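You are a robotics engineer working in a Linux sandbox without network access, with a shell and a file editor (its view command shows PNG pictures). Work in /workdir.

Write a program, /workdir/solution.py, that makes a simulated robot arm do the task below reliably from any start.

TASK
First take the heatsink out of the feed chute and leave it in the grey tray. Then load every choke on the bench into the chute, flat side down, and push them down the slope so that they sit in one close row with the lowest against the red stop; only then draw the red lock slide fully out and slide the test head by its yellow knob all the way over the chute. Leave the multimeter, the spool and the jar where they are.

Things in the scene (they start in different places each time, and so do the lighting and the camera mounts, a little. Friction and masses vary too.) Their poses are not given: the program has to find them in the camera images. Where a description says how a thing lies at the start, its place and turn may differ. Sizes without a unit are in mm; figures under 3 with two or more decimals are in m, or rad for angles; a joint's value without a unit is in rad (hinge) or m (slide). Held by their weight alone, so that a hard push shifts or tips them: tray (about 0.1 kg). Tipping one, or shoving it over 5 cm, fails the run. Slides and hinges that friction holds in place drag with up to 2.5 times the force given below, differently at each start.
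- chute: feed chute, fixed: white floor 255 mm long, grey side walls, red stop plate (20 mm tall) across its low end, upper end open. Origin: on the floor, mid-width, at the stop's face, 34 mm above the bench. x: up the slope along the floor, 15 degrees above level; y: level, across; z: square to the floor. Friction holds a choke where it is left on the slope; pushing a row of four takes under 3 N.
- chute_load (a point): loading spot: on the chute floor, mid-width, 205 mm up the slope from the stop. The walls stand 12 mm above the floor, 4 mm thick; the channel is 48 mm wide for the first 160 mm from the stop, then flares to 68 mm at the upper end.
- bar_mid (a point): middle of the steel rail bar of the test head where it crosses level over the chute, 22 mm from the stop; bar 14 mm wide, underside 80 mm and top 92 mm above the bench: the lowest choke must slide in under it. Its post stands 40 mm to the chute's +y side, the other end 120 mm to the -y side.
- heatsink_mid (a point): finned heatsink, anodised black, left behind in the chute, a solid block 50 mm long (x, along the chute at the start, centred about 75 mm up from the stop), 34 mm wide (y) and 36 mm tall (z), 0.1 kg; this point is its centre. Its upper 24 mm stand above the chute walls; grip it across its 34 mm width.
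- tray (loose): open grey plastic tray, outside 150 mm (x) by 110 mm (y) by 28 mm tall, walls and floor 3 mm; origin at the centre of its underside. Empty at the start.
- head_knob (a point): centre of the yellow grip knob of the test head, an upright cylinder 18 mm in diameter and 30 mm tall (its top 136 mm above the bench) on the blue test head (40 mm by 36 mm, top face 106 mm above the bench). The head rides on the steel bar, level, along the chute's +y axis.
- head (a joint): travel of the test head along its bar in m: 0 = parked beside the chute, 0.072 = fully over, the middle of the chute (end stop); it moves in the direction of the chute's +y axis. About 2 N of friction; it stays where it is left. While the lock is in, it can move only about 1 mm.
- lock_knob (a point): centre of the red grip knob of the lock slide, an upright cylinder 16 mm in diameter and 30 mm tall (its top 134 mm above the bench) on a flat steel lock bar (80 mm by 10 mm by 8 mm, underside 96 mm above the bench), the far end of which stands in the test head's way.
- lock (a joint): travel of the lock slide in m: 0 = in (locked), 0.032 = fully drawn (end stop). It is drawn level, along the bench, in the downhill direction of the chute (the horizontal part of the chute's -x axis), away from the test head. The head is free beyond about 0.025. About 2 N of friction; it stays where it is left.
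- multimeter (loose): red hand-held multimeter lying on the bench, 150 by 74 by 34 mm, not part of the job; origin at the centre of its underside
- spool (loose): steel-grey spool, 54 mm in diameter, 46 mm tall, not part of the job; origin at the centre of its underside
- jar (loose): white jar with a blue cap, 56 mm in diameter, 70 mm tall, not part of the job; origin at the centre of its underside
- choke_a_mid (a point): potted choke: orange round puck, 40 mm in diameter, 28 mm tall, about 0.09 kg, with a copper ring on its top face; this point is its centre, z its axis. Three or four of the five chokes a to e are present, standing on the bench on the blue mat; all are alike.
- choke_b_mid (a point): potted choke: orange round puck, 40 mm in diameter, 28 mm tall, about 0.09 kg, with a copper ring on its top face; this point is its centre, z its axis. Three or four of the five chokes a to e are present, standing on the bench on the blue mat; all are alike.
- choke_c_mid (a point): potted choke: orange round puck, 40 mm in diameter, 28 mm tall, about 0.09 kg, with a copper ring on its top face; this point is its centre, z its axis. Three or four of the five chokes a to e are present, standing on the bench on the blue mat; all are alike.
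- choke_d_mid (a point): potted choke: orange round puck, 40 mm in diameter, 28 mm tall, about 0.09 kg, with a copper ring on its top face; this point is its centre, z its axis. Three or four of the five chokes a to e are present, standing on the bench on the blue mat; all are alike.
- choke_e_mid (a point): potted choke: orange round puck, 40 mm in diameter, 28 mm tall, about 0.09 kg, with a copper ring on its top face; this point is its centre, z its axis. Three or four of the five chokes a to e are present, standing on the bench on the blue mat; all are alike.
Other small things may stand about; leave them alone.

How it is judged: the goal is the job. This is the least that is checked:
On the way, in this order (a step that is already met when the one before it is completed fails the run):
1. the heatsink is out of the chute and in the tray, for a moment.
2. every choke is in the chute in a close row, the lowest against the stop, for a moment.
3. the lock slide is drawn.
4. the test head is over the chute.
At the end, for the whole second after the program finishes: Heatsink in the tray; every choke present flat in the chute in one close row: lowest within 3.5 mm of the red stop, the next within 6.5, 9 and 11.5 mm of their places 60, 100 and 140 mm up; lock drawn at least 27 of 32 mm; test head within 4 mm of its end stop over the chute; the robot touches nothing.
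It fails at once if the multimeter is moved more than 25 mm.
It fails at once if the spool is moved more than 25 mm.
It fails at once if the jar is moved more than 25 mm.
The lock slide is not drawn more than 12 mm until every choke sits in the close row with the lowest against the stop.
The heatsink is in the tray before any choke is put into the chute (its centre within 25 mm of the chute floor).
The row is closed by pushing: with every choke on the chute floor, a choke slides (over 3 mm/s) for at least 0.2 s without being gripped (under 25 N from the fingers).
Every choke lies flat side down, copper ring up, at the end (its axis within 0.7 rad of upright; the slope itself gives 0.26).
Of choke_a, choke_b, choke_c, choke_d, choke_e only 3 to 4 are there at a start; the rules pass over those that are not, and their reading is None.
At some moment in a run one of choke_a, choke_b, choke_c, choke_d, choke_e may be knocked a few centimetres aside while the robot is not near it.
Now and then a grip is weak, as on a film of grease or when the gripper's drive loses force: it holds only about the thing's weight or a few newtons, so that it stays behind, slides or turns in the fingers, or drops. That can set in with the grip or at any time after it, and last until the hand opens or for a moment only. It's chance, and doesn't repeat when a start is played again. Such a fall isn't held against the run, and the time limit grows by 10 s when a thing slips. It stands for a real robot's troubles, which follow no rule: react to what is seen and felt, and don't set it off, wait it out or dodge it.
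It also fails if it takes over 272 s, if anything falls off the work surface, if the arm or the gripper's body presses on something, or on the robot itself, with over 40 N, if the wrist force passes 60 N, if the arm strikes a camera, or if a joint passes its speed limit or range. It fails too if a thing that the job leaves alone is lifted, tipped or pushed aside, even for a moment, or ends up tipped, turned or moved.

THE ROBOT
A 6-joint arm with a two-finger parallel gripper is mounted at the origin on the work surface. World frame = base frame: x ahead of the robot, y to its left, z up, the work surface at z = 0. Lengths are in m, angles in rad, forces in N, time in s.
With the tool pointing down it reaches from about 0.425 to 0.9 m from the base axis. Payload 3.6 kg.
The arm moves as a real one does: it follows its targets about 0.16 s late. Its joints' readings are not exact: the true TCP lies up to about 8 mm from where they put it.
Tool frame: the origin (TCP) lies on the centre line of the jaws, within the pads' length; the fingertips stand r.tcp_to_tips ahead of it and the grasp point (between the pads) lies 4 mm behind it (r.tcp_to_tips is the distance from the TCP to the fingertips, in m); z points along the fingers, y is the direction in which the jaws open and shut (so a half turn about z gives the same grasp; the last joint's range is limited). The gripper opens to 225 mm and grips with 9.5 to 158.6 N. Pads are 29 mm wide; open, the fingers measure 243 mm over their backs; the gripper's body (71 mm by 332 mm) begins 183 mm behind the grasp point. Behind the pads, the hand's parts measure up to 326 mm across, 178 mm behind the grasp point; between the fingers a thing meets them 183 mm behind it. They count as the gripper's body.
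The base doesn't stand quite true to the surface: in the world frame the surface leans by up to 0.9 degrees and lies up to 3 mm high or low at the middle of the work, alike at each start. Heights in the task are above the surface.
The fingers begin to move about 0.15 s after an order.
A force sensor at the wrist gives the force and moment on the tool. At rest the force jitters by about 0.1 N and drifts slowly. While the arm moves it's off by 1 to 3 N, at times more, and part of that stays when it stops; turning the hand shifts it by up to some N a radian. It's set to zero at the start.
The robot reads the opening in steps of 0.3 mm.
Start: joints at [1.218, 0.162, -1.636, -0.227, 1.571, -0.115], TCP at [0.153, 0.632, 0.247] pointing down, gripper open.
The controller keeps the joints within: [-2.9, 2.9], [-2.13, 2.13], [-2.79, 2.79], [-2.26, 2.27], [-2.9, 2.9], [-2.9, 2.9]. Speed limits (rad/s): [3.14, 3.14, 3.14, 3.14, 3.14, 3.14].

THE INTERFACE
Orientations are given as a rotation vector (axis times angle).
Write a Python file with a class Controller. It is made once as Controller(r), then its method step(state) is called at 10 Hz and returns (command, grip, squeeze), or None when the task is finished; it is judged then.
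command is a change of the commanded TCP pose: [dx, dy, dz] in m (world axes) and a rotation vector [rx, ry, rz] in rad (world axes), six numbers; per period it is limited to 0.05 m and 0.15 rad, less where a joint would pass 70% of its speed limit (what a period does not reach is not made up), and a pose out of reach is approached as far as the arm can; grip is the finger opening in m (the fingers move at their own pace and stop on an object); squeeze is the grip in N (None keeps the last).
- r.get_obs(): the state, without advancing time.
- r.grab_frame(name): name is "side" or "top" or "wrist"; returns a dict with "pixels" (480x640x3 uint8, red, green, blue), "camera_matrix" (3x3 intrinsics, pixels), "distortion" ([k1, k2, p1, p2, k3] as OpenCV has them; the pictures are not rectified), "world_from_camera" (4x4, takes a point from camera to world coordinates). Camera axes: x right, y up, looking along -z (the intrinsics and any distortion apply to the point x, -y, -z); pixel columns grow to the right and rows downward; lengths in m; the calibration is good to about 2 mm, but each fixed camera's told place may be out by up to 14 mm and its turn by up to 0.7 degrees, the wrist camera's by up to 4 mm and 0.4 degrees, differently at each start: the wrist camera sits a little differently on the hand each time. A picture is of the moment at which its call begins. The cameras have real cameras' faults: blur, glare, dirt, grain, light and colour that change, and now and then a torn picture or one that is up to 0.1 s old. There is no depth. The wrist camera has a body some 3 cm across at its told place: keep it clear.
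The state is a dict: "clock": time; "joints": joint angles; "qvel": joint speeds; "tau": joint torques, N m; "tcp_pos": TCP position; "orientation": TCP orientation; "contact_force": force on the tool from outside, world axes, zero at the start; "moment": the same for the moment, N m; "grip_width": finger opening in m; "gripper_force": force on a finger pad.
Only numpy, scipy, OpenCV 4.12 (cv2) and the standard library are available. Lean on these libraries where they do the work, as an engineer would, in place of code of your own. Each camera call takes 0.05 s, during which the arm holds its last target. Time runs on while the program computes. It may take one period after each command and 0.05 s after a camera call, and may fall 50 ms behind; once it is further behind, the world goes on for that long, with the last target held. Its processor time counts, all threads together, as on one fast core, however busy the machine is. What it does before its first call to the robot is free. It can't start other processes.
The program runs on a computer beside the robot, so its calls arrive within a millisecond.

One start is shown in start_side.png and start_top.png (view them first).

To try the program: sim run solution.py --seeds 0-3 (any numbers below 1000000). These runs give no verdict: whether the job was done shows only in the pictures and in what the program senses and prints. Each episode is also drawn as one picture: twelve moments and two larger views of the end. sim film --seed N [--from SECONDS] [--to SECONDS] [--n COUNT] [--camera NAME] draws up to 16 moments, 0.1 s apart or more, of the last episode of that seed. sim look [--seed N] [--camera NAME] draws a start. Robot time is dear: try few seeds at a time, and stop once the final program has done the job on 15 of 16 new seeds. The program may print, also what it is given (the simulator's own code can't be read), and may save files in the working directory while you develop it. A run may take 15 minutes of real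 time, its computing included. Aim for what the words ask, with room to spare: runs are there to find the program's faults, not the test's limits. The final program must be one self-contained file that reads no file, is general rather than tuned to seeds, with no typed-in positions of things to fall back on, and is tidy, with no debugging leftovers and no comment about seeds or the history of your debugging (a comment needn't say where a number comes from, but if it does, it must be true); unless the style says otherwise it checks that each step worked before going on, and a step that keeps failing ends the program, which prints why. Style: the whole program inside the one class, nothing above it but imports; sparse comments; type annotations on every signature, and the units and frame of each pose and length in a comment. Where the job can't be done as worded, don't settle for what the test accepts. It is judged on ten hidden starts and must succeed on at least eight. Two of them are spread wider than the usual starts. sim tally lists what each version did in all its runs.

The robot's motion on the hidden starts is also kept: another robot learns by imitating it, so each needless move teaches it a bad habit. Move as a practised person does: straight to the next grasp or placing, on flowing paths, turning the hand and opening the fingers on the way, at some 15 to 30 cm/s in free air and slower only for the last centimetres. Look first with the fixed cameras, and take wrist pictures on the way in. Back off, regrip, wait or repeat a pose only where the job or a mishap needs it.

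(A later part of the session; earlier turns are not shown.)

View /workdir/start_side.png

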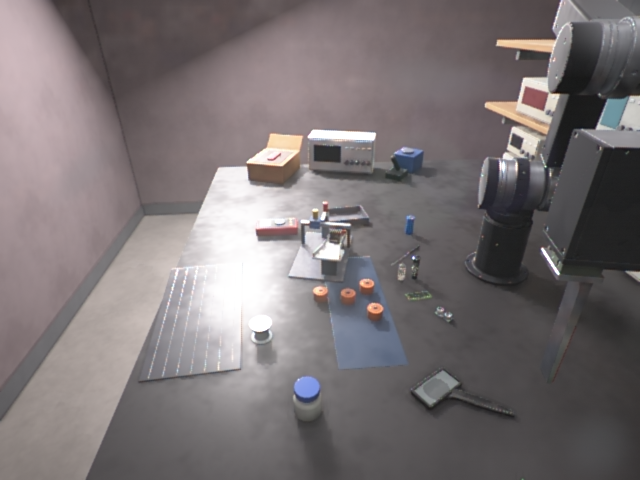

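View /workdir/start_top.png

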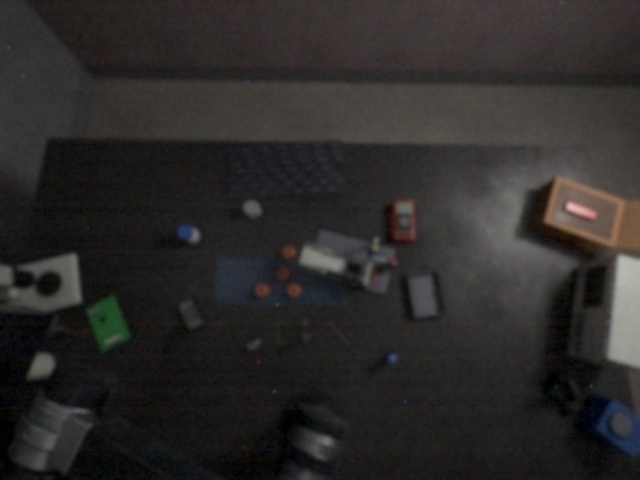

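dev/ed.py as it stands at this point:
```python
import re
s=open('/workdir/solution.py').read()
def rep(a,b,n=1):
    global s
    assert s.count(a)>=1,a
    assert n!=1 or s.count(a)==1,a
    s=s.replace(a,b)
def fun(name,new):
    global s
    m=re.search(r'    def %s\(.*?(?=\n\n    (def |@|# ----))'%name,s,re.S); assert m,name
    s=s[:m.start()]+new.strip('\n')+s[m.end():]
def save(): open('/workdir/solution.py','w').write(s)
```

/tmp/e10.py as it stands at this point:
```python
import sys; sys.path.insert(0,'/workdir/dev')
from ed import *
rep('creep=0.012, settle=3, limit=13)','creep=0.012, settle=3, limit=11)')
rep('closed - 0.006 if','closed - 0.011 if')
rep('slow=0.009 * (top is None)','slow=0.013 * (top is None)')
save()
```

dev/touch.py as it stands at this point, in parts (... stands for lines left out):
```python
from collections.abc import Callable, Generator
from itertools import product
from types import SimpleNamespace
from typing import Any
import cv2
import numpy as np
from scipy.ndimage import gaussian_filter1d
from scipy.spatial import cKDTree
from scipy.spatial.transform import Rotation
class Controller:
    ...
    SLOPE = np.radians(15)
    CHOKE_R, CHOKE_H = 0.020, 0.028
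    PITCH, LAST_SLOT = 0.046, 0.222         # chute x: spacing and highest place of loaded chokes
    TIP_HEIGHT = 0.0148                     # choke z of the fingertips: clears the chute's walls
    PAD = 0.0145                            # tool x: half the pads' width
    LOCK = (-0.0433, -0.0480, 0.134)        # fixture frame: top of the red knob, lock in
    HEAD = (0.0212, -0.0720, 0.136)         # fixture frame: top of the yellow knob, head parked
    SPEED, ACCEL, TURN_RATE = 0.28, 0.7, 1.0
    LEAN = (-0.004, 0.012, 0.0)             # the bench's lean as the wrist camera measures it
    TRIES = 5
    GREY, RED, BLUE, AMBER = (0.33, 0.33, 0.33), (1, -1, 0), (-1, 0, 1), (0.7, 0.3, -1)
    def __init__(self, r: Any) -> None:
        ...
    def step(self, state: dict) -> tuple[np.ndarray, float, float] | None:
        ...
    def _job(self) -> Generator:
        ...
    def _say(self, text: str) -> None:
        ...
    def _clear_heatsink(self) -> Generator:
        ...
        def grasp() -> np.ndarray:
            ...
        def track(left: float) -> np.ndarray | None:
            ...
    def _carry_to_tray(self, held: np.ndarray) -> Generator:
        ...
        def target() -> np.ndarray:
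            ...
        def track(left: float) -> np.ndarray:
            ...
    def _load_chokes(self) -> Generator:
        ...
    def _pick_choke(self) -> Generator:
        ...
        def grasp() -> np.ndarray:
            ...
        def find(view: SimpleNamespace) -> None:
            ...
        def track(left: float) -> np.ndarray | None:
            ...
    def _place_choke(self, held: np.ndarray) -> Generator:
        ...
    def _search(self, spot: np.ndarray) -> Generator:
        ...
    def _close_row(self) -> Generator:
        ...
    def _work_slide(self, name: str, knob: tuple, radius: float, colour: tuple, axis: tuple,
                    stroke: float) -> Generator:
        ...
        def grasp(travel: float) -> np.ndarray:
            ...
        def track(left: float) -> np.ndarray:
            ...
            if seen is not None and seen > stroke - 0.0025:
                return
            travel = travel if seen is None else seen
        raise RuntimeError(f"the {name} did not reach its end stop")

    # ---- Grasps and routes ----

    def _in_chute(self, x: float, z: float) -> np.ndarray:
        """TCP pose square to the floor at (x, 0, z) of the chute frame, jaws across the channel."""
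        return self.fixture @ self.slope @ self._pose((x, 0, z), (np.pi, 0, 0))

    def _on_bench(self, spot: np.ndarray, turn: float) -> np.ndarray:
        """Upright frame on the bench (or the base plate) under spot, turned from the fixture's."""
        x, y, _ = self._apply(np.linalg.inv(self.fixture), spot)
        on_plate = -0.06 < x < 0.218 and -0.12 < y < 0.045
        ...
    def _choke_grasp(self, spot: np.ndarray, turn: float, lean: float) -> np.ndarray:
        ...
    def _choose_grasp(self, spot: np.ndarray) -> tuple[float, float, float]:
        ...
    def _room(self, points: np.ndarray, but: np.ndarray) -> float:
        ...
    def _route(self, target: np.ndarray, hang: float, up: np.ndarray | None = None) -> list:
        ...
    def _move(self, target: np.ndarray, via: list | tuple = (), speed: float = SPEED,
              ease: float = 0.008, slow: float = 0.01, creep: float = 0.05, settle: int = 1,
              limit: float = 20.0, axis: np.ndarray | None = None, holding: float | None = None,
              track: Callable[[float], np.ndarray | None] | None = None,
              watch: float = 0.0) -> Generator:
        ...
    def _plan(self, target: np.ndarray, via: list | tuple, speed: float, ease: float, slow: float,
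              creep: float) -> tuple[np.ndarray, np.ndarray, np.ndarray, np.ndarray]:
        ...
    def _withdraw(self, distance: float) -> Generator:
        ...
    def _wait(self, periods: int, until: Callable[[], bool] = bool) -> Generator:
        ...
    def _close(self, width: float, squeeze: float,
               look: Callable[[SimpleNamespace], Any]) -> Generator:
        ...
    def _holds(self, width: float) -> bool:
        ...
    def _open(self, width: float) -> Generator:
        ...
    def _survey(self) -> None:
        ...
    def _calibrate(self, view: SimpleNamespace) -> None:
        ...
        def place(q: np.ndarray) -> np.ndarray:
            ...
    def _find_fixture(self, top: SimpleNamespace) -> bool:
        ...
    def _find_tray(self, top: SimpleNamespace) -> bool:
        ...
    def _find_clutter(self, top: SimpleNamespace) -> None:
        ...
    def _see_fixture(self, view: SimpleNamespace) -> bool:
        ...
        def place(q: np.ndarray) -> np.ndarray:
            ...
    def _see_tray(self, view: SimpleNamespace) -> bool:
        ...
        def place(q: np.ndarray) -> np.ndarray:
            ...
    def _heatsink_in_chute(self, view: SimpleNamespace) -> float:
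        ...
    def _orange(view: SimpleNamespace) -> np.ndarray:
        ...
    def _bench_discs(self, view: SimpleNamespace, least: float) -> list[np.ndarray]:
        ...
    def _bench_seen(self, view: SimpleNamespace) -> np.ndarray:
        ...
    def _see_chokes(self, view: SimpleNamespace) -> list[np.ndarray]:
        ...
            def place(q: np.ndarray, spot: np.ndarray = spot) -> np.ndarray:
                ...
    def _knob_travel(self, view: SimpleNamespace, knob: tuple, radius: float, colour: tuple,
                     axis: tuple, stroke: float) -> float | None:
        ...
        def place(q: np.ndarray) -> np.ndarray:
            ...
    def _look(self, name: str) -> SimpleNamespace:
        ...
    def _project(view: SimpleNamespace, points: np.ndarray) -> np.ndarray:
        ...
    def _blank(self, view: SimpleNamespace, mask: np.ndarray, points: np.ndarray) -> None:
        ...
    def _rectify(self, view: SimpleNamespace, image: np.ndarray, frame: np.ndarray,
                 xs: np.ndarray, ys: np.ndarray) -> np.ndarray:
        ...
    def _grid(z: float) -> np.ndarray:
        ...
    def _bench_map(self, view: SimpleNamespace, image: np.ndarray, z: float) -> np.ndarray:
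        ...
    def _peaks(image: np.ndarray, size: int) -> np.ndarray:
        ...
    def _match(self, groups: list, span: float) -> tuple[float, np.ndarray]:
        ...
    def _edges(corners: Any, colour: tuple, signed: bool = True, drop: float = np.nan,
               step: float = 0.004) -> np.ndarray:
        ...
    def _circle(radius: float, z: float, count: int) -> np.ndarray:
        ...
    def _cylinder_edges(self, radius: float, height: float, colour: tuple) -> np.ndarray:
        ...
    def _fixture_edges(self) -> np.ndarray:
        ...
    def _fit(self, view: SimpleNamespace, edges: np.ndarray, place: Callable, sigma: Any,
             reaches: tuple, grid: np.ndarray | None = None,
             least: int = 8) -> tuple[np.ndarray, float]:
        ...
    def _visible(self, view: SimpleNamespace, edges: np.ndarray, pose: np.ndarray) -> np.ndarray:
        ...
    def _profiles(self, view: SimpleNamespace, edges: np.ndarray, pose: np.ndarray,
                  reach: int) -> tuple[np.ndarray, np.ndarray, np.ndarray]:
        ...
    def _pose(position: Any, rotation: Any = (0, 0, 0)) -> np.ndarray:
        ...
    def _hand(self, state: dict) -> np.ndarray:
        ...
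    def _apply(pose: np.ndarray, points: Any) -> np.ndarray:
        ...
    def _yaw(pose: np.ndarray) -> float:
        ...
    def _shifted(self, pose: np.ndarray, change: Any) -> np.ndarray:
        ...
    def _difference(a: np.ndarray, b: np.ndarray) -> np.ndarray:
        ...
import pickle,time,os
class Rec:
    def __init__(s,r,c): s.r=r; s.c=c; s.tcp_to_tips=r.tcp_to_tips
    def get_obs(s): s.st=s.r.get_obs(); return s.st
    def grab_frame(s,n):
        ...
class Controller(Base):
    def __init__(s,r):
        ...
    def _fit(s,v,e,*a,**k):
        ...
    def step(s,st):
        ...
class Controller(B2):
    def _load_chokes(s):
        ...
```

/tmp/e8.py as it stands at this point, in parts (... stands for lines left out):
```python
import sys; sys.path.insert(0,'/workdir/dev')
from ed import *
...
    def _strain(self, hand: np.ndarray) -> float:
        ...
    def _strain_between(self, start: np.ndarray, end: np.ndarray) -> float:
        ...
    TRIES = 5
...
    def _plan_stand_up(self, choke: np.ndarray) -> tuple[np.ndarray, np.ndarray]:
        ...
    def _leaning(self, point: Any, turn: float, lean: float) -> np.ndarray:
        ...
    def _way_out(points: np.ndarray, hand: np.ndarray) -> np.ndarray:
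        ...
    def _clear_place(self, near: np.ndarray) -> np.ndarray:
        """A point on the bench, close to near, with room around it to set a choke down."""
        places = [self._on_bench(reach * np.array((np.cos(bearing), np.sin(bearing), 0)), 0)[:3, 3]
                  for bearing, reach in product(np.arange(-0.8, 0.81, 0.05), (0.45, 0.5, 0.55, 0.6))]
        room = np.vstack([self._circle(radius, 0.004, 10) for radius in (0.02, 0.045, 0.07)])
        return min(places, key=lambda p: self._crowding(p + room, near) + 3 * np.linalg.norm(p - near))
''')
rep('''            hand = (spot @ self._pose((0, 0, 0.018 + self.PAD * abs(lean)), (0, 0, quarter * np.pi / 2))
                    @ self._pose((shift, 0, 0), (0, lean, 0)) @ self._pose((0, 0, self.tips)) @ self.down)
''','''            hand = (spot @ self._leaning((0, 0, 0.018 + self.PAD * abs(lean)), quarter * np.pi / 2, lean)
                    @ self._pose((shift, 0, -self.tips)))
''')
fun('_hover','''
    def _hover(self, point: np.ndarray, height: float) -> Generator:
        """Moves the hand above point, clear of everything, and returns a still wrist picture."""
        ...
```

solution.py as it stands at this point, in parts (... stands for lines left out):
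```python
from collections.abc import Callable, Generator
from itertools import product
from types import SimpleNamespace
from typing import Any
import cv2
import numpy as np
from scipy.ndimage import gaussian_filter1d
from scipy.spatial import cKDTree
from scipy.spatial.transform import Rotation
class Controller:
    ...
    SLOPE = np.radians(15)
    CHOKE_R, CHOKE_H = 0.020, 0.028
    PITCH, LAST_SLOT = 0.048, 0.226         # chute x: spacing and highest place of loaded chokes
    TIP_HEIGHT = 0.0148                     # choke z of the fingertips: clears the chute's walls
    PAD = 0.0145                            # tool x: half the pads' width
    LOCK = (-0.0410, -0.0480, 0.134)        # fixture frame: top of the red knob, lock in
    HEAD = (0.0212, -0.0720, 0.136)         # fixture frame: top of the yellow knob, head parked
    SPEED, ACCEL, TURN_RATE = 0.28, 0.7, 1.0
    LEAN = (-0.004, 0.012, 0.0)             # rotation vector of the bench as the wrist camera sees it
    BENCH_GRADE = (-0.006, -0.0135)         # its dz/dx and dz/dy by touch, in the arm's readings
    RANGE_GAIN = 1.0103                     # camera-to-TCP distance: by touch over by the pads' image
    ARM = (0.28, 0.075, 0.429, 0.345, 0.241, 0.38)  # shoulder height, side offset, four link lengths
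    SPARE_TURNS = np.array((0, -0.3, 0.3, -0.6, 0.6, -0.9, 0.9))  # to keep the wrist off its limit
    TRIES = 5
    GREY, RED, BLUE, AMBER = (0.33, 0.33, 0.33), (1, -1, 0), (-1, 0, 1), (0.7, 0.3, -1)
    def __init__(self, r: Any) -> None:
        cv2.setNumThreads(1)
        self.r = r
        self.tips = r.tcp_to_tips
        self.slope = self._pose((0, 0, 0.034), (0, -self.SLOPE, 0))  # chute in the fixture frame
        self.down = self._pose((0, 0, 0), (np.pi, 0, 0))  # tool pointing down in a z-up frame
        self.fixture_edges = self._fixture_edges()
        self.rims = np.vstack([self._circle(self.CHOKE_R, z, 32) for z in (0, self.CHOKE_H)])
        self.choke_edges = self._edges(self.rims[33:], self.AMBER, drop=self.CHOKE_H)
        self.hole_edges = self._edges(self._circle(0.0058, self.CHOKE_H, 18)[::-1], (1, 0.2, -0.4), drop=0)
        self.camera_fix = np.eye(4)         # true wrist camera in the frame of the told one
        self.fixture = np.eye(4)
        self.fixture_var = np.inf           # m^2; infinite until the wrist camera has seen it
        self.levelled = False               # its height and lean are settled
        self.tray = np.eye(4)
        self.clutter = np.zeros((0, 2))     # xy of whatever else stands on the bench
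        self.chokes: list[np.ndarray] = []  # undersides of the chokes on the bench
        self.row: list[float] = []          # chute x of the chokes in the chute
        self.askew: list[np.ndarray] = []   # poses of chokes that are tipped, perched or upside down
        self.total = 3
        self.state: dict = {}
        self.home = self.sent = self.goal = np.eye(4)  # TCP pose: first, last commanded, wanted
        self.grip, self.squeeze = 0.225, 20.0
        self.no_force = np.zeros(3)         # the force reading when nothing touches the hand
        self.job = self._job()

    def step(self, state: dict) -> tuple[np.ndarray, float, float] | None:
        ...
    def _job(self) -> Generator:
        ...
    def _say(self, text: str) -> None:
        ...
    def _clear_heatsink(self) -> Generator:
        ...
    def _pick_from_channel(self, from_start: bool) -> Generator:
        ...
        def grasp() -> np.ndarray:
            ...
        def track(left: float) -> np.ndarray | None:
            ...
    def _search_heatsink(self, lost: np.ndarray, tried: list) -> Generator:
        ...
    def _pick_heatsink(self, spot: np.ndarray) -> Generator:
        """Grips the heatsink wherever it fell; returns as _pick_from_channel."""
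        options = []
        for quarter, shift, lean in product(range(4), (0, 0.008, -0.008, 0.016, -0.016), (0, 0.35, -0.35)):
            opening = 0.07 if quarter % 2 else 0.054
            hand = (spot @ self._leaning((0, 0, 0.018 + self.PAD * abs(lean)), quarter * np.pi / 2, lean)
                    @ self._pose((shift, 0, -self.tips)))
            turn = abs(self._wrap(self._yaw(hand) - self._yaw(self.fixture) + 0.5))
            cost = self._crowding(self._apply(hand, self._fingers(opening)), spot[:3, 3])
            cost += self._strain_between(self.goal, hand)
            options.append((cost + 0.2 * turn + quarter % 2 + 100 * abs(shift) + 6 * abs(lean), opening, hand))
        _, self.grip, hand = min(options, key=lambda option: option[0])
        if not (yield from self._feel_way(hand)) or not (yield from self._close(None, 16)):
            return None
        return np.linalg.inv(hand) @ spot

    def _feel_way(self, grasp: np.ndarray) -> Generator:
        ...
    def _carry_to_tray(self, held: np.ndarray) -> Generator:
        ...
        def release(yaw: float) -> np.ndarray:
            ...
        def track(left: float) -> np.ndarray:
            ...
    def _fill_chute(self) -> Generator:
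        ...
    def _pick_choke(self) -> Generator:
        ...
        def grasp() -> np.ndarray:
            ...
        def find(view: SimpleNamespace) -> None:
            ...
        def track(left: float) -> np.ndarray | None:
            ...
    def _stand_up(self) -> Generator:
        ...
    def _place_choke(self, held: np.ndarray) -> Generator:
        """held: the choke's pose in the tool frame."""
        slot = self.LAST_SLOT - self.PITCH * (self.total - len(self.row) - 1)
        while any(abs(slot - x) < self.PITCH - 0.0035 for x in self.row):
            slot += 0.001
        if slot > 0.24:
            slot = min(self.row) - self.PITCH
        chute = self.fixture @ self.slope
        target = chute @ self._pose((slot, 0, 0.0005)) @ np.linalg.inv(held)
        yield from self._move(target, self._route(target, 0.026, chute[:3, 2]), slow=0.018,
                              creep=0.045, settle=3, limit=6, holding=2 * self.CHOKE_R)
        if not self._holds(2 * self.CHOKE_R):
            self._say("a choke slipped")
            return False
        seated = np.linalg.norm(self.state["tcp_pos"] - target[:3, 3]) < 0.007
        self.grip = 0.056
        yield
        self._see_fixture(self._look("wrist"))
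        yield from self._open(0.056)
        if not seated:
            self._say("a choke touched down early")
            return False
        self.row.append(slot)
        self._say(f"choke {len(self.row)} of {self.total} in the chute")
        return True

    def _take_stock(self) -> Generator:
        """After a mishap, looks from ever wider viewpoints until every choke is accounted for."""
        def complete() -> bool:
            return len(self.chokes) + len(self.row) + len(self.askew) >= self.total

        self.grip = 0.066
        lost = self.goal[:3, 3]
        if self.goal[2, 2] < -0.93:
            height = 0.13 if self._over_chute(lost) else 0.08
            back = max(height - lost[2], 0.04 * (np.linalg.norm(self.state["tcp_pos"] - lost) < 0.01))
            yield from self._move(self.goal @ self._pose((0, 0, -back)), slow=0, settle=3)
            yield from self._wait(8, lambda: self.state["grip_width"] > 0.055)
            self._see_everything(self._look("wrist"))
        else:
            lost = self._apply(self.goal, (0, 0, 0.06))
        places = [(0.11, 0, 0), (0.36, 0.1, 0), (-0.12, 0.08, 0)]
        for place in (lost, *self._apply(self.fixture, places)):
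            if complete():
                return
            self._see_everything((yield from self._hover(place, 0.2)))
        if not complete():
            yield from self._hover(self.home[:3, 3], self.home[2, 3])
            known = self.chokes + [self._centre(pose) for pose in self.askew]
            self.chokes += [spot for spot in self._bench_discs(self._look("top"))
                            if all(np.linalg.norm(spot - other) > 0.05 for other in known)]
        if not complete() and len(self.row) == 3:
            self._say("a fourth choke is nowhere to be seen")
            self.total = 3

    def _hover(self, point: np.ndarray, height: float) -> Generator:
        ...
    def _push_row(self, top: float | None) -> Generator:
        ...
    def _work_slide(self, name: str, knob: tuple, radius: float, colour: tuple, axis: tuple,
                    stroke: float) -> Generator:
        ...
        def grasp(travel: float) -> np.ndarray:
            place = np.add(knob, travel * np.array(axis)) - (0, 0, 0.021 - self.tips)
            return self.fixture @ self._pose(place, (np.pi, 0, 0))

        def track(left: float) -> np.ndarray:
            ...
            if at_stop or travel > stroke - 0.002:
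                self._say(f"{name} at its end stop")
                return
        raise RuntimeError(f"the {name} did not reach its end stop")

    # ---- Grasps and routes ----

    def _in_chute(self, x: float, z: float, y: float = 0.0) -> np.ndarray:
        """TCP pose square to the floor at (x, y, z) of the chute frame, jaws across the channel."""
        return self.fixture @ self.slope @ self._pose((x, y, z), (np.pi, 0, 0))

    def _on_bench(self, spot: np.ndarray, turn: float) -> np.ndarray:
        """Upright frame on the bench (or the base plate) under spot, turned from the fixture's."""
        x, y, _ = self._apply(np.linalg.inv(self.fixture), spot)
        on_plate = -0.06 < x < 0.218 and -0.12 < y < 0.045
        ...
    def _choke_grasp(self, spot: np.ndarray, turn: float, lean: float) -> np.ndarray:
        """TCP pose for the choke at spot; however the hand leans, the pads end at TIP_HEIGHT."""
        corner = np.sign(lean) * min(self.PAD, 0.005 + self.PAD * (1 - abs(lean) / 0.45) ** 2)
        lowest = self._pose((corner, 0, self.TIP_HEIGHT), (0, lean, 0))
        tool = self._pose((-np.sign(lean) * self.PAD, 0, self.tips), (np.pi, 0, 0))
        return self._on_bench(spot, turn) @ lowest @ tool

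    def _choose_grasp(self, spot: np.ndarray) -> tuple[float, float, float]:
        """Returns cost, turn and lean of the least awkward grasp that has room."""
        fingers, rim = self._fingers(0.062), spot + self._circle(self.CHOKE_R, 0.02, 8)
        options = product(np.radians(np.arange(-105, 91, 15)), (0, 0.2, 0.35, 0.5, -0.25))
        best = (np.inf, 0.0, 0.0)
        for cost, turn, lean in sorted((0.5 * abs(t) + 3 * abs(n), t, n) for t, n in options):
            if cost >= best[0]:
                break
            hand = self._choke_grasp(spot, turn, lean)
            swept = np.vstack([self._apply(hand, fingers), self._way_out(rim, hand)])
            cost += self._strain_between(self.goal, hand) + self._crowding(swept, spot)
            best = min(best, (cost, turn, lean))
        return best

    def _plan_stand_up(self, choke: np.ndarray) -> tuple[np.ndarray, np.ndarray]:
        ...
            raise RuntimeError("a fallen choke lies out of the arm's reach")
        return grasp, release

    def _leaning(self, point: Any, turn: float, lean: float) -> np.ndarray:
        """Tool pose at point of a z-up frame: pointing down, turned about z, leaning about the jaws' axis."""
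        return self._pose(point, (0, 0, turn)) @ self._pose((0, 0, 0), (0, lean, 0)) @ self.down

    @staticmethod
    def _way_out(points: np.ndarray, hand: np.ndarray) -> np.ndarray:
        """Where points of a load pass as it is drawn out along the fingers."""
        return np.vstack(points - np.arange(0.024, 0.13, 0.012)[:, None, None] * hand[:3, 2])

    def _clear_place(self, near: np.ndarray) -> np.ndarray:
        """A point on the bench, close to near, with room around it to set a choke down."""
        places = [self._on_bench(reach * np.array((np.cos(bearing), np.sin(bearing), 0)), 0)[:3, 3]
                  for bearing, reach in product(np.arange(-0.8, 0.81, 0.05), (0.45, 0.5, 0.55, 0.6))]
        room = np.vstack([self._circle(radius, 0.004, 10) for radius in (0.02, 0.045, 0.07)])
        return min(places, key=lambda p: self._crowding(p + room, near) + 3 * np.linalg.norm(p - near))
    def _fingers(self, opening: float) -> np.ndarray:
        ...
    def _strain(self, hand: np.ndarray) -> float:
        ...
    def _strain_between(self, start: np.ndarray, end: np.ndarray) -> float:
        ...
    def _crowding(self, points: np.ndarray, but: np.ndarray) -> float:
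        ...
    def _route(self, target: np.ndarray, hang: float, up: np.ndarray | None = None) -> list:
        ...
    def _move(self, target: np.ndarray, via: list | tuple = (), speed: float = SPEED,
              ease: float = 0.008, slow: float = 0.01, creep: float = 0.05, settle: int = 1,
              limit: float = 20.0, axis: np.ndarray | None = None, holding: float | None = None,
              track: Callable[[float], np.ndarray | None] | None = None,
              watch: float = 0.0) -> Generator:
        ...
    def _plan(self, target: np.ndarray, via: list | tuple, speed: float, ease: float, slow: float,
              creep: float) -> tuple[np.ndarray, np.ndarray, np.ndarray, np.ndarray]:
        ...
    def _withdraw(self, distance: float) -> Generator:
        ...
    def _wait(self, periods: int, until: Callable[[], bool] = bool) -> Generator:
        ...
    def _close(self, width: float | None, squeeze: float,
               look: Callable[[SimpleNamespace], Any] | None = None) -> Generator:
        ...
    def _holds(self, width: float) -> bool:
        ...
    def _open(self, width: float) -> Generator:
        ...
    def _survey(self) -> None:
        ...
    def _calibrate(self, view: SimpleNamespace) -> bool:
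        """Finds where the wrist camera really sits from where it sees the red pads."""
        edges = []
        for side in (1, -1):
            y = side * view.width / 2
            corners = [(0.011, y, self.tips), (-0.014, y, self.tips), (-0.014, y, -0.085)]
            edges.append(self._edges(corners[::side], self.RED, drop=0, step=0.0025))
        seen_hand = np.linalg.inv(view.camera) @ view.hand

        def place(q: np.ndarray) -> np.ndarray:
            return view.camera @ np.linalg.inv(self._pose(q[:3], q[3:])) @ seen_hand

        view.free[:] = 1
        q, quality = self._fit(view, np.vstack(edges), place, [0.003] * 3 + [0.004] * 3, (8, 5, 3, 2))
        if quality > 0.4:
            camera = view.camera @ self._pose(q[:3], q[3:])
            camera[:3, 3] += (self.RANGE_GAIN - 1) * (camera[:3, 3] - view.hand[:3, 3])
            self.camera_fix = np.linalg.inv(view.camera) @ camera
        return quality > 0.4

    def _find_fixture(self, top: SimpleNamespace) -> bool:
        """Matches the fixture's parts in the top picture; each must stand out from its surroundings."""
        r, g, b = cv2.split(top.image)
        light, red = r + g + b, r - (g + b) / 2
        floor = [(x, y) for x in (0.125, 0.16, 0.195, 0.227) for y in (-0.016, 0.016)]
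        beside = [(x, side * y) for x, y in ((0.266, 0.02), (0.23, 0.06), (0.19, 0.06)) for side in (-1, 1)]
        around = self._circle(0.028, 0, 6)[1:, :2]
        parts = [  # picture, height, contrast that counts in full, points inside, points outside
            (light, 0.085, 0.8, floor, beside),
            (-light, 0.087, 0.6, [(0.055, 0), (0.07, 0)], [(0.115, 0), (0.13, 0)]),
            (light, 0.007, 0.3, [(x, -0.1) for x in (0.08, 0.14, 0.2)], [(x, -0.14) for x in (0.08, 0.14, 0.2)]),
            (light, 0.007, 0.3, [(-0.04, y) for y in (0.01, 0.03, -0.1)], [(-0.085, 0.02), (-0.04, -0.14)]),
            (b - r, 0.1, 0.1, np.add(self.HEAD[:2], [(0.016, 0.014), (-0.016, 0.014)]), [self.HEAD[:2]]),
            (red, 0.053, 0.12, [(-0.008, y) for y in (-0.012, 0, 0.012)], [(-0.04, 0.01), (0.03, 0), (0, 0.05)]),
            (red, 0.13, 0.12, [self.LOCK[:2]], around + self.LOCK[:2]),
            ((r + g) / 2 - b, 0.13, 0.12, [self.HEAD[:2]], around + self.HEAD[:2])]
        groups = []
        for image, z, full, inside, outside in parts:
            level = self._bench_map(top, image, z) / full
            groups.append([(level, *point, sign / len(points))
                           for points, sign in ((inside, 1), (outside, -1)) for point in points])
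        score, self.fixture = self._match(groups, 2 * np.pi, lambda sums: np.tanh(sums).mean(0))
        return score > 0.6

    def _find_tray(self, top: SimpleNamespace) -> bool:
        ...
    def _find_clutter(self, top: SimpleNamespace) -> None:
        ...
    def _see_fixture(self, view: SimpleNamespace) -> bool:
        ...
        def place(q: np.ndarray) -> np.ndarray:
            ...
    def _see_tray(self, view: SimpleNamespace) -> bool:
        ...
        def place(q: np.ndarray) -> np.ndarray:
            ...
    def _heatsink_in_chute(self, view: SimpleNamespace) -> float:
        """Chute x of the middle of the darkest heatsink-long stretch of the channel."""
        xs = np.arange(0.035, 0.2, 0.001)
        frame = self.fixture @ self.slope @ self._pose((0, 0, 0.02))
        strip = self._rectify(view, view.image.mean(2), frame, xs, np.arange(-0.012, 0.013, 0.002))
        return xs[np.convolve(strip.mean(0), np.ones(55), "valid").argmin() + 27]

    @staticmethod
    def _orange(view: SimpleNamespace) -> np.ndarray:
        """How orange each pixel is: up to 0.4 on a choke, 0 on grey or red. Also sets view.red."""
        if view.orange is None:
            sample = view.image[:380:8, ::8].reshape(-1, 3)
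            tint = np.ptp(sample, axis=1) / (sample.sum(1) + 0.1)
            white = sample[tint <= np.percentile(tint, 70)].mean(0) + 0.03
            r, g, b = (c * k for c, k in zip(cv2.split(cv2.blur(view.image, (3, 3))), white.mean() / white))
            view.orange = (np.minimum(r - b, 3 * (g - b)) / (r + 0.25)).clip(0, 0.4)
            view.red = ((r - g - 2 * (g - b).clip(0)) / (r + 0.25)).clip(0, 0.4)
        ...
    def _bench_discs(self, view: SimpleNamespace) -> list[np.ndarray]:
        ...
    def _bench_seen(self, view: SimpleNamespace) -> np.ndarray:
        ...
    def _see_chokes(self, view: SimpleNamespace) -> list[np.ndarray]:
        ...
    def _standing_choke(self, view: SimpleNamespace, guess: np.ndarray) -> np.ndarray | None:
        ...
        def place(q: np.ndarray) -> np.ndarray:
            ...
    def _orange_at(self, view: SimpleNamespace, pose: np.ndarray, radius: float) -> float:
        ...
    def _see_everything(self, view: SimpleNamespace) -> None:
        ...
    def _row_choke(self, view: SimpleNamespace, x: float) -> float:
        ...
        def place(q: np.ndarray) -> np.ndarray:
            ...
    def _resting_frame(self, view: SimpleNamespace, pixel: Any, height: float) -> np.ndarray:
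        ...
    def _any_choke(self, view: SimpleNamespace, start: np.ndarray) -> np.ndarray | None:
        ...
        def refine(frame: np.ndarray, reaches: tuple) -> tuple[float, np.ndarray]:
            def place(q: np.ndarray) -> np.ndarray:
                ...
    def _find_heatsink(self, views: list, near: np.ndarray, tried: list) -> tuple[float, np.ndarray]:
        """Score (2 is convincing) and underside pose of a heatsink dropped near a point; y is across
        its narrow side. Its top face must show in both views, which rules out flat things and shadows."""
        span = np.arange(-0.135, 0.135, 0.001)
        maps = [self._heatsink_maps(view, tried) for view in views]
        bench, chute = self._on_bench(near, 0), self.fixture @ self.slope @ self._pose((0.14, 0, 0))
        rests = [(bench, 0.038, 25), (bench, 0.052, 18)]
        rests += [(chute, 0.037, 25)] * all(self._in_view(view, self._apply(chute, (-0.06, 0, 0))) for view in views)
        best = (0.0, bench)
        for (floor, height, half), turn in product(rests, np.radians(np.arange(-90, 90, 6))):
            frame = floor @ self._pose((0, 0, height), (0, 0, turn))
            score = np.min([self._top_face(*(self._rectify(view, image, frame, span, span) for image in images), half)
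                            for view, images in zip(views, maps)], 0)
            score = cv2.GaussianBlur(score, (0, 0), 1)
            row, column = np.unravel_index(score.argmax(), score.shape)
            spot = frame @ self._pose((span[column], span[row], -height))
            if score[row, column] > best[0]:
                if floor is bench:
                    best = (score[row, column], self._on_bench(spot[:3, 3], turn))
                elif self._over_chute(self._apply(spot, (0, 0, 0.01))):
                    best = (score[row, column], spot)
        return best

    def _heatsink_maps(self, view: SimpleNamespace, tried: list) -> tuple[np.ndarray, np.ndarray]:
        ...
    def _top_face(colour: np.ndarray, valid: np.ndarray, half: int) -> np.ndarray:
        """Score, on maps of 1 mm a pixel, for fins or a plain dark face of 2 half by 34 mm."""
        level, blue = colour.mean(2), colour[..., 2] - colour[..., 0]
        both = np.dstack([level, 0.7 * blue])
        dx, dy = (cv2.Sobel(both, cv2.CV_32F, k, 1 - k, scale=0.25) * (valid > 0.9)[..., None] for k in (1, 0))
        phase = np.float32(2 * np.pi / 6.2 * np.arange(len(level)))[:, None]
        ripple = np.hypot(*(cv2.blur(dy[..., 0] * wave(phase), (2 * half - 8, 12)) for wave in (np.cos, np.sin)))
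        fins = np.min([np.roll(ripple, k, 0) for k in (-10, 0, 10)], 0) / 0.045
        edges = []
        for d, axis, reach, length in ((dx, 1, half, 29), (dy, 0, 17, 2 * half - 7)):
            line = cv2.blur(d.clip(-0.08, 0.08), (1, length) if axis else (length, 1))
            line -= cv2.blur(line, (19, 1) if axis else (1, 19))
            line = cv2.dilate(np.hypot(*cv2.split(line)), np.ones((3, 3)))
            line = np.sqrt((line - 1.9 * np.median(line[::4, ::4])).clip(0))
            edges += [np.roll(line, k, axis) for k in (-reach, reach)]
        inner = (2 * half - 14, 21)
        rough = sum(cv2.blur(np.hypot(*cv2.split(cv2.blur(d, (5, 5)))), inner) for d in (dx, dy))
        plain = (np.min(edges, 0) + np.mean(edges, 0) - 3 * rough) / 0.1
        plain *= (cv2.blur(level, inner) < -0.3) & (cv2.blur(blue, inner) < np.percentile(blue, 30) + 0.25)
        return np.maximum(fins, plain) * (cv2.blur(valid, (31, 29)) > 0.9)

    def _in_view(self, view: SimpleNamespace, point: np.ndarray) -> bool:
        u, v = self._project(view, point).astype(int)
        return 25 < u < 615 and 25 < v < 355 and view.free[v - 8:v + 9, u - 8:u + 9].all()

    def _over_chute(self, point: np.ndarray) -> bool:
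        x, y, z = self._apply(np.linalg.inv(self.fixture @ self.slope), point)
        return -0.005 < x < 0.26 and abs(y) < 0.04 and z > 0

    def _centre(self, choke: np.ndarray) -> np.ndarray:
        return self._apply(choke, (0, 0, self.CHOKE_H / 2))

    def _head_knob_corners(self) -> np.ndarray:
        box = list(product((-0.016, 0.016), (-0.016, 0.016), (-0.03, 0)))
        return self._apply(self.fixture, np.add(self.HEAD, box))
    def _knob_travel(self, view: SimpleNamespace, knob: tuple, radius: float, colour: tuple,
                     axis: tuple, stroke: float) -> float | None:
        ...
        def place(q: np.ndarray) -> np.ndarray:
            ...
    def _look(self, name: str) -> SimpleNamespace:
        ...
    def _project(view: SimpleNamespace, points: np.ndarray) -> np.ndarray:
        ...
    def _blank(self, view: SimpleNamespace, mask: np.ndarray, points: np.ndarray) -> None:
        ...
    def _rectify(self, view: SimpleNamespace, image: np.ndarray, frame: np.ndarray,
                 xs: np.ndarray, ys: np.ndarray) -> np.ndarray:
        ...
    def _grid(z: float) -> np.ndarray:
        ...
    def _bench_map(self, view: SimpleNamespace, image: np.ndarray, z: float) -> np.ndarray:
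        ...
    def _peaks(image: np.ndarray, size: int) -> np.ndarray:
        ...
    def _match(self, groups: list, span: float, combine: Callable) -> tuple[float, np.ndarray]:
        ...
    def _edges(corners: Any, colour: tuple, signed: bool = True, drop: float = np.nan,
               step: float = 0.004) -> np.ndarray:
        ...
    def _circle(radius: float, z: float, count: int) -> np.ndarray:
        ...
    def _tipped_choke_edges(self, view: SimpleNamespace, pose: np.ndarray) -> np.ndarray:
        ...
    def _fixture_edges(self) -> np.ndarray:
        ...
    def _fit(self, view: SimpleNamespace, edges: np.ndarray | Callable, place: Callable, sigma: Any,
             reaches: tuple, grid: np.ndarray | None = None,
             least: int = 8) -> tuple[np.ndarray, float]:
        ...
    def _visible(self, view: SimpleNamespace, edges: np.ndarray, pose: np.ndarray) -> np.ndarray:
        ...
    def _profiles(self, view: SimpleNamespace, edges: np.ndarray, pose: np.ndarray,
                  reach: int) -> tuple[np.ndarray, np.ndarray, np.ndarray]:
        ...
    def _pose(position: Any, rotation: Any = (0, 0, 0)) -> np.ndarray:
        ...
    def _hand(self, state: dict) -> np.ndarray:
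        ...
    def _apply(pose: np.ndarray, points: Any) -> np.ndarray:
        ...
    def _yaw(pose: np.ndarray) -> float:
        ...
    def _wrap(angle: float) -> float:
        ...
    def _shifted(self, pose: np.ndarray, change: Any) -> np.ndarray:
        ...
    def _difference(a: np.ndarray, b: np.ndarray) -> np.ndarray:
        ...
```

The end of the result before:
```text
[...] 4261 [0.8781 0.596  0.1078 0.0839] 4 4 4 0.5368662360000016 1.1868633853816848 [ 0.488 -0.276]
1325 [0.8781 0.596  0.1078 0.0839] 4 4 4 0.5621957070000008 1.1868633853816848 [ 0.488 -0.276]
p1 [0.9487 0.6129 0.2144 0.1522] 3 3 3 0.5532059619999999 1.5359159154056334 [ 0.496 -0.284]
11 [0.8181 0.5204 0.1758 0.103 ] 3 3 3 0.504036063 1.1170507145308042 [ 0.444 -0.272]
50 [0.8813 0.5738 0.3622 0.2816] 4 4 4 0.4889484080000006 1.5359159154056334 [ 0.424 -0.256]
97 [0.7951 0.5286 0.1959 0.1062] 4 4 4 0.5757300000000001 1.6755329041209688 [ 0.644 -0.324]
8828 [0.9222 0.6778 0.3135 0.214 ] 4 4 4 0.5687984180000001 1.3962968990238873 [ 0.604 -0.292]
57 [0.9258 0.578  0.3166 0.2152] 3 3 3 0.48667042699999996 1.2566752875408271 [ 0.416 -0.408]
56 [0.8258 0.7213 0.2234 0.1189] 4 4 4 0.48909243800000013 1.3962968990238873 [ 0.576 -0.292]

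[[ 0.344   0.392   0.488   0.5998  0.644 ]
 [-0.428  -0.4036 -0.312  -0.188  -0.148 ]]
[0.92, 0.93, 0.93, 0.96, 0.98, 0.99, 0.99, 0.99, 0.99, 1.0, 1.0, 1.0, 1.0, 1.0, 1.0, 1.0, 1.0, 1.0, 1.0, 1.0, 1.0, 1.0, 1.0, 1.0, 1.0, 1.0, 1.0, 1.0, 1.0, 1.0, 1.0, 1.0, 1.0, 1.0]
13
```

```bash
cd /workdir; cat > /tmp/e12.py <<'EOF'
import sys; sys.path.insert(0,'/workdir/dev')
from ed import *
rep('''        if quality > 0.4:
            camera = view.camera @ self._pose(q[:3], q[3:])
            camera[:3, 3] += (self.RANGE_GAIN - 1) * (camera[:3, 3] - view.hand[:3, 3])
            self.camera_fix = np.linalg.inv(view.camera) @ camera
        return quality > 0.4
''','''        if quality < 0.65:
            return False
        camera = view.camera @ self._pose(q[:3], q[3:])
        camera[:3, 3] += (self.RANGE_GAIN - 1) * (camera[:3, 3] - view.hand[:3, 3])
        self.camera_fix = np.linalg.inv(view.camera) @ camera
        return True
''')
rep('''        self.total = 3
        self.state''','''        self.total = 3                      # chokes known to be present
        self.dropped = False                # a choke has left the fingers unbidden
        self.state''')
rep('''            self._say("a choke slipped")
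''','''            self._say("a choke slipped")
            self.dropped = True
''')
rep('''if not complete() and len(self.row) == 3:
            self._say("a fourth choke is nowhere to be seen")''','''if not complete() and len(self.row) == 3 and not self.dropped:
            self._say("what looked like a fourth choke was none")''')
rep('return self.fixture @ self._pose(place, (np.pi, 0, 0))','return self.fixture @ self._pose(place) @ self.down')
rep('''    def _in_chute(self, x: float, z: float, y: float = 0.0) -> np.ndarray:
        """TCP pose square to the floor at (x, y, z) of the chute frame, jaws across the channel."""
        return self.fixture @ self.slope @ self._pose((x, y, z), (np.pi, 0, 0))''','''    def _in_chute(self, x: float, z: float) -> np.ndarray:
        """TCP pose square to the floor at (x, 0, z) of the chute frame, jaws across the channel."""
        return self.fixture @ self.slope @ self._pose((x, 0, z)) @ self.down''')
rep("self.tips), (np.pi, 0, 0))\n        return self._on_bench","self.tips)) @ self.down\n        return self._on_bench")
rep('''        turn = abs(''','''        turn = abs(''') if 0 else None
save()
EOF
python3 /tmp/e12.py; awk 'length>108 {print NR": "$0}' solution.py; awk 'length>100' solution.py | wc -l; which black ruff yapf autopep8 flake8
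```

```text
112:                 raise RuntimeError("the wrist camera does not find the chute where the top camera showed it")
179:             options.append((cost + 0.2 * turn + quarter % 2 + 100 * abs(shift) + 6 * abs(lean), opening, hand))
465:         floor, lowest = (self.fixture @ self.slope, 0.016) if self._over_chute(centre) else (self.fixture, 0.011)
477:             swept = [self._apply(grasp, self._fingers(0.062)), self._way_out(self._apply(choke, self.rims[::4]), grasp)]
497:         """Tool pose at point of a z-up frame: pointing down, turned about z, leaning about the jaws' axis."""
537:         return max(map(self._strain, [*poses, self._shifted(end @ self._pose((0, 0, -0.08)), (0, 0, 0.1, 0, 0, 0))]))
553:         chokes = [*map(self._pose, self.chokes), *self.askew, *(chute @ self._pose((x, 0, 0)) for x in self.row)]
751:             (light, 0.007, 0.3, [(x, -0.1) for x in (0.08, 0.14, 0.2)], [(x, -0.14) for x in (0.08, 0.14, 0.2)]),
754:             (red, 0.053, 0.12, [(-0.008, y) for y in (-0.012, 0, 0.012)], [(-0.04, 0.01), (0.03, 0), (0, 0.05)]),
860:         score = cv2.filter2D(cover, -1, disc / disc.sum() - ring / ring.sum()) - 0.8 * cv2.blur(red, (17, 17))
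918:         known = [*map(self._pose, self._see_chokes(view)), *(chute @ self._pose((x, 0, 0)) for x in self.row)]
987:         again = [frame @ self._pose(np.zeros(3), (turn, 0, 0)) for _, frame in fits[:5] for turn in (0, np.pi)]
992:         facing = flipped[:3, 2] @ (view.camera - frame)[:3, 3] > 0.8 * np.linalg.norm((view.camera - frame)[:3, 3])
1003:         rests += [(chute, 0.037, 25)] * all(self._in_view(view, self._apply(chute, (-0.06, 0, 0))) for view in views)
1007:             score = np.min([self._top_face(*(self._rectify(view, image, frame, span, span) for image in images), half)
1035:         dx, dy = (cv2.Sobel(both, cv2.CV_32F, k, 1 - k, scale=0.25) * (valid > 0.9)[..., None] for k in (1, 0))
1037:         ripple = np.hypot(*(cv2.blur(dy[..., 0] * wave(phase), (2 * half - 8, 12)) for wave in (np.cos, np.sin)))
1074:             return self.fixture @ self._pose(np.add(knob, (guess + q[0]) * np.array(axis)) + (q[1], q[2], 0))
75
which: no black in (/usr/local/sbin:/usr/local/bin:/usr/sbin:/usr/bin:/sbin:/bin)
which: no ruff in (/usr/local/sbin:/usr/local/bin:/usr/sbin:/usr/bin:/sbin:/bin)
which: no yapf in (/usr/local/sbin:/usr/local/bin:/usr/sbin:/usr/bin:/sbin:/bin)
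which: no autopep8 in (/usr/local/sbin:/usr/local/bin:/usr/sbin:/usr/bin:/sbin:/bin)
which: no flake8 in (/usr/local/sbin:/usr/local/bin:/usr/sbin:/usr/bin:/sbin:/bin)
```

```bash
cd /workdir; cat > /tmp/e13.py <<'EOF'
import sys; sys.path.insert(0,'/workdir/dev')
from ed import *
rep('"the wrist camera does not find the chute where the top camera showed it"','"the chute is not where the top camera showed it"')
rep('''            cost += self._strain_between(self.goal, hand)
            options.append((cost + 0.2 * turn + quarter % 2 + 100 * abs(shift) + 6 * abs(lean), opening, hand))
''','''            cost += 0.2 * turn + quarter % 2 + 100 * abs(shift) + 6 * abs(lean)
            options.append((cost + self._strain_between(self.goal, hand), opening, hand))
''')
rep('''        floor, lowest = (self.fixture @ self.slope, 0.016) if self._over_chute(centre) else (self.fixture, 0.011)
''','''        floor, lowest = self.fixture, 0.011     # what it lies on; least fingertip height above that
        if self._over_chute(centre):
            floor, lowest = self.fixture @ self.slope, 0.016
''')
rep('''            swept = [self._apply(grasp, self._fingers(0.062)), self._way_out(self._apply(choke, self.rims[::4]), grasp)]
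            cost = self._crowding(np.vstack(swept), centre) + self._strain_between(self.goal, grasp)
''','''            swept = self._swept(grasp, self._apply(choke, self.rims[::4]))
            cost = self._crowding(swept, centre) + self._strain_between(self.goal, grasp)
''')
rep('''    @staticmethod
    def _way_out(points: np.ndarray, hand: np.ndarray) -> np.ndarray:
        """Where points of a load pass as it is drawn out along the fingers."""
        return np.vstack(points - np.arange(0.024, 0.13, 0.012)[:, None, None] * hand[:3, 2])
''','''    def _swept(self, hand: np.ndarray, load: np.ndarray) -> np.ndarray:
        """Points taken up by the open fingers, and by a load as it is drawn out along them."""
        way_out = load - np.arange(0.024, 0.13, 0.012)[:, None, None] * hand[:3, 2]
        return np.vstack([self._apply(hand, self._fingers(0.062)), *way_out])
''')
rep('''            swept = np.vstack([self._apply(hand, fingers), self._way_out(rim, hand)])
            cost += self._strain_between(self.goal, hand) + self._crowding(swept, spot)
''','''            cost += self._strain_between(self.goal, hand) + self._crowding(self._swept(hand, rim), spot)
''')
rep('fingers, rim = self._fingers(0.062), spot + self._circle','rim = spot + self._circle')
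rep('"""Tool pose at point of a z-up frame: pointing down, turned about z, leaning about the jaws\' axis."""','"""Tool pose in a z-up frame: pointing down, turned about z, leaning about the jaws\' axis."""')
rep('''        return max(map(self._strain, [*poses, self._shifted(end @ self._pose((0, 0, -0.08)), (0, 0, 0.1, 0, 0, 0))]))
''','''        poses.append(self._pose((0, 0, 0.1)) @ end @ self._pose((0, 0, -0.08)))
        return max(map(self._strain, poses))
''')
rep('''        chokes = [*map(self._pose, self.chokes), *self.askew, *(chute @ self._pose((x, 0, 0)) for x in self.row)]
        for choke in chokes:
''','''        for choke in (*map(self._pose, self.chokes), *self.askew, *self._row_poses()):
''')
rep('''        known = [*map(self._pose, self._see_chokes(view)), *(chute @ self._pose((x, 0, 0)) for x in self.row)]
        for pose in known:
''','''        for pose in (*map(self._pose, self._see_chokes(view)), *self._row_poses()):
''')
rep('''    def _centre(self''','''    def _row_poses(self) -> list[np.ndarray]:
        return [self.fixture @ self.slope @ self._pose((x, 0, 0)) for x in self.row]

    def _centre(self''')
rep('''[(x, -0.1) for x in (0.08, 0.14, 0.2)], [(x, -0.14) for x in (0.08, 0.14, 0.2)]),''','''[(x, -0.1) for x in plate], [(x, -0.14) for x in plate]),''')
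rep('''            (red, 0.053, 0.12, [(-0.008, y) for y in (-0.012, 0, 0.012)], [(-0.04''','''            (red, 0.053, 0.12, stop, [(-0.04''')
rep('''        around = self._circle(0.028, 0, 6)[1:, :2]
        parts = [  # picture, height, contrast that counts in full, points inside, points outside
''','''        plate, stop = (0.08, 0.14, 0.2), [(-0.008, y) for y in (-0.012, 0, 0.012)]
        around = self._circle(0.028, 0, 6)[1:, :2]
        # Picture, height, contrast that counts in full, and fixture xy inside and outside the part:
        # floor, heatsink, the base plate's side and end, test head, stop, red knob, yellow knob.
        parts = [
''')
rep('''ring / ring.sum()) - 0.8 * cv2.blur(red, (17, 17))
''','''ring / ring.sum())
        score -= 0.8 * cv2.blur(red, (17, 17))
''')
rep('''        again = [frame @ self._pose(np.zeros(3), (turn, 0, 0)) for _, frame in fits[:5] for turn in (0, np.pi)]
''','''        again = [frame @ turn for _, frame in fits[:5] for turn in (np.eye(4), self.down)]
''')
rep('''        facing = flipped[:3, 2] @ (view.camera - frame)[:3, 3] > 0.8 * np.linalg.norm((view.camera - frame)[:3, 3])
''','''        eye = view.camera[:3, 3] - frame[:3, 3]
        facing = flipped[:3, 2] @ eye > 0.8 * np.linalg.norm(eye)
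''')
rep('''(bench, 0.052, 18)]
        rests += [(chute, 0.037, 25)] * all(self._in_view(view, self._apply(chute, (-0.06, 0, 0))) for view in views)
''','''(bench, 0.052, 18)]   # floor, top's height, half its length in mm
        if all(self._in_view(view, self._apply(chute, (-0.06, 0, 0))) for view in views):
            rests.append((chute, 0.037, 25))
''')
rep('''            score = np.min([self._top_face(*(self._rectify(view, image, frame, span, span) for image in images), half)
                            for view, images in zip(views, maps)], 0)
            score = cv2.GaussianBlur(score, (0, 0), 1)
''','''            flat = [[self._rectify(view, image, frame, span, span) for image in images]
                    for view, images in zip(views, maps)]
            score = cv2.GaussianBlur(np.min([self._top_face(*pair, half) for pair in flat], 0), (0, 0), 1)
''')
rep('''        both = np.dstack([level, 0.7 * blue])
        dx, dy = (cv2.Sobel(both, cv2.CV_32F, k, 1 - k, scale=0.25) * (valid > 0.9)[..., None] for k in (1, 0))
''','''        both, shown = np.dstack([level, 0.7 * blue]), valid[..., None] > 0.9
        dx, dy = (cv2.Sobel(both, cv2.CV_32F, k, 1 - k, scale=0.25) * shown for k in (1, 0))
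''')
rep('''        ripple = np.hypot(*(cv2.blur(dy[..., 0] * wave(phase), (2 * half - 8, 12)) for wave in (np.cos, np.sin)))
''','''        ripple = np.hypot(*(cv2.blur(dy[..., 0] * wave(phase), (2 * half - 8, 12))
                            for wave in (np.cos, np.sin)))
''')
rep('''            return self.fixture @ self._pose(np.add(knob, (guess + q[0]) * np.array(axis)) + (q[1], q[2], 0))
''','''            return self.fixture @ self._pose((guess + q[0]) * np.array(axis) + knob + (q[1], q[2], 0))
''')
save()
EOF
python3 /tmp/e13.py; awk 'length>108' solution.py; python3 - <<'EOF'
import ast,re
s=open('/workdir/solution.py').read(); t=ast.parse(s)
print([type(n).__name__ for n in t.body])
for n in ast.walk(t):
    if isinstance(n,ast.FunctionDef):
        if n.returns is None or any(a.annotation is None and a.arg!='self' for a in n.args.args): print('ann',n.name)
        if len(re.findall(r'\b'+n.name+r'\b',s))<2: print('unused',n.name)
        st={x.id for x in ast.walk(n) if isinstance(x,ast.Name) and isinstance(x.ctx,ast.Store)}|{a.arg for a in n.args.args}
        ld={x.id for x in ast.walk(n) if isinstance(x,ast.Name) and isinstance(x.ctx,ast.Load)}
        if st-ld-{'_'}: print(n.name,st-ld)
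EOF
cp solution.py dev/v3.py; sim run solution.py --seeds 300-307
```

```text
['ImportFrom', 'ImportFrom', 'ImportFrom', 'ImportFrom', 'Import', 'Import', 'ImportFrom', 'ImportFrom', 'ImportFrom', 'ClassDef']
unused __init__
_wait {'_', 'self'}
_heatsink_maps {'g'}
track {'left'}
track {'left'}
seed 300: ran (47.14 s, 0.29 s of it while the program computed)
  peaks (forces smoothed over 0.04 s; joint_speed as a share of its limit): {'wrist_N': 25.6, 'joint_speed': 0.31}
  printed:
      0.0 s  found the chute, the tray and 4 chokes
      8.1 s  heatsink in the tray
     15.0 s  choke 1 of 4 in the chute
     21.2 s  choke 2 of 4 in the chute
     28.4 s  choke 3 of 4 in the chute
     34.6 s  choke 4 of 4 in the chute
     37.9 s  row closed
     41.5 s  lock at its end stop
     45.1 s  head at its end stop
     45.8 s  done
seed 301: ran (34.6 s, 0.3 s of it while the program computed)
  peaks (forces smoothed over 0.04 s; joint_speed as a share of its limit): {'wrist_N': 25.46, 'joint_speed': 0.38}
  printed:
      0.0 s  found the chute, the tray and 3 chokes
      7.5 s  heatsink in the tray
     11.9 s  choke 1 of 3 in the chute
     16.4 s  choke 2 of 3 in the chute
     21.9 s  choke 3 of 3 in the chute
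     25.6 s  row closed
     29.1 s  lock at its end stop
     32.6 s  head at its end stop
     33.3 s  done
seed 302: ran (40.26 s, 0.31 s of it while the program computed)
  peaks (forces smoothed over 0.04 s; joint_speed as a share of its limit): {'wrist_N': 23.72, 'joint_speed': 0.37}
  printed:
      0.0 s  found the chute, the tray and 4 chokes
      8.1 s  heatsink in the tray
     13.1 s  choke 1 of 4 in the chute
     17.7 s  choke 2 of 4 in the chute
     22.8 s  choke 3 of 4 in the chute
     27.9 s  choke 4 of 4 in the chute
     31.2 s  row closed
     34.7 s  lock at its end stop
     38.3 s  head at its end stop
     39.0 s  done
seed 303: ran (41.91 s, 0.26 s of it while the program computed)
  peaks (forces smoothed over 0.04 s; joint_speed as a share of its limit): {'wrist_N': 24.82, 'joint_speed': 0.33}
  printed:
      0.0 s  found the chute, the tray and 4 chokes
      7.9 s  heatsink in the tray
     12.8 s  choke 1 of 4 in the chute
     17.9 s  choke 2 of 4 in the chute
     23.5 s  choke 3 of 4 in the chute
     29.5 s  choke 4 of 4 in the chute
     33.0 s  row closed
     36.4 s  lock at its end stop
     39.9 s  head at its end stop
     40.6 s  done
seed 304: ran (46.28 s, 0.53 s of it while the program computed)
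  peaks (forces smoothed over 0.04 s; joint_speed as a share of its limit): {'wrist_N': 27.37, 'joint_speed': 0.48}
  printed:
      0.0 s  found the chute, the tray and 4 chokes
      8.1 s  heatsink in the tray
     15.6 s  choke 1 of 4 in the chute
     21.5 s  choke 2 of 4 in the chute
     28.5 s  choke 3 of 4 in the chute
     34.0 s  choke 4 of 4 in the chute
     37.4 s  row closed
     40.7 s  lock at its end stop
     44.3 s  head at its end stop
     45.0 s  done
seed 305: stopped at 12.61 s: the force at the wrist passed 60 N (12.61 s, 0.26 s of it while the program computed)
  peaks (forces smoothed over 0.04 s; joint_speed as a share of its limit): {'wrist_N': 72.43, 'joint_speed': 0.3}
  printed:
      0.0 s  found the chute, the tray and 4 chokes
      8.4 s  heatsink in the tray
seed 306: ran (37.16 s, 0.26 s of it while the program computed)
  peaks (forces smoothed over 0.04 s; joint_speed as a share of its limit): {'wrist_N': 25.56, 'joint_speed': 0.51}
  printed:
      0.0 s  found the chute, the tray and 3 chokes
      8.2 s  heatsink in the tray
     13.5 s  choke 1 of 3 in the chute
     19.5 s  choke 2 of 3 in the chute
     24.6 s  choke 3 of 3 in the chute
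     28.3 s  row closed
     31.6 s  lock at its end stop
     35.2 s  head at its end stop
     35.9 s  done
seed 307: ran (39.1 s, 0.25 s of it while the program computed)
  peaks (forces smoothed over 0.04 s; joint_speed as a share of its limit): {'wrist_N': 28.85, 'joint_speed': 0.39}
  printed:
      0.0 s  found the chute, the tray and 4 chokes
      7.8 s  heatsink in the tray
     12.4 s  choke 1 of 4 in the chute
     16.8 s  choke 2 of 4 in the chute
     21.9 s  choke 3 of 4 in the chute
     26.9 s  choke 4 of 4 in the chute
     30.2 s  row closed
     33.5 s  lock at its end stop
     37.1 s  head at its end stop
     37.8 s  done
seed 300 drawn, picture: /workdir/pics/film_81_300.png
seed 301 drawn, picture: /workdir/pics/film_81_301.png
seed 302 drawn, picture: /workdir/pics/film_81_302.png
seed 303 drawn, picture: /workdir/pics/film_81_303.png
seed 304 drawn, picture: /workdir/pics/film_81_304.png
seed 305 drawn, picture: /workdir/pics/film_81_305.png
seed 306 drawn, picture: /workdir/pics/film_81_306.png
seed 307 drawn, picture: /workdir/pics/film_81_307.png
8 run
```

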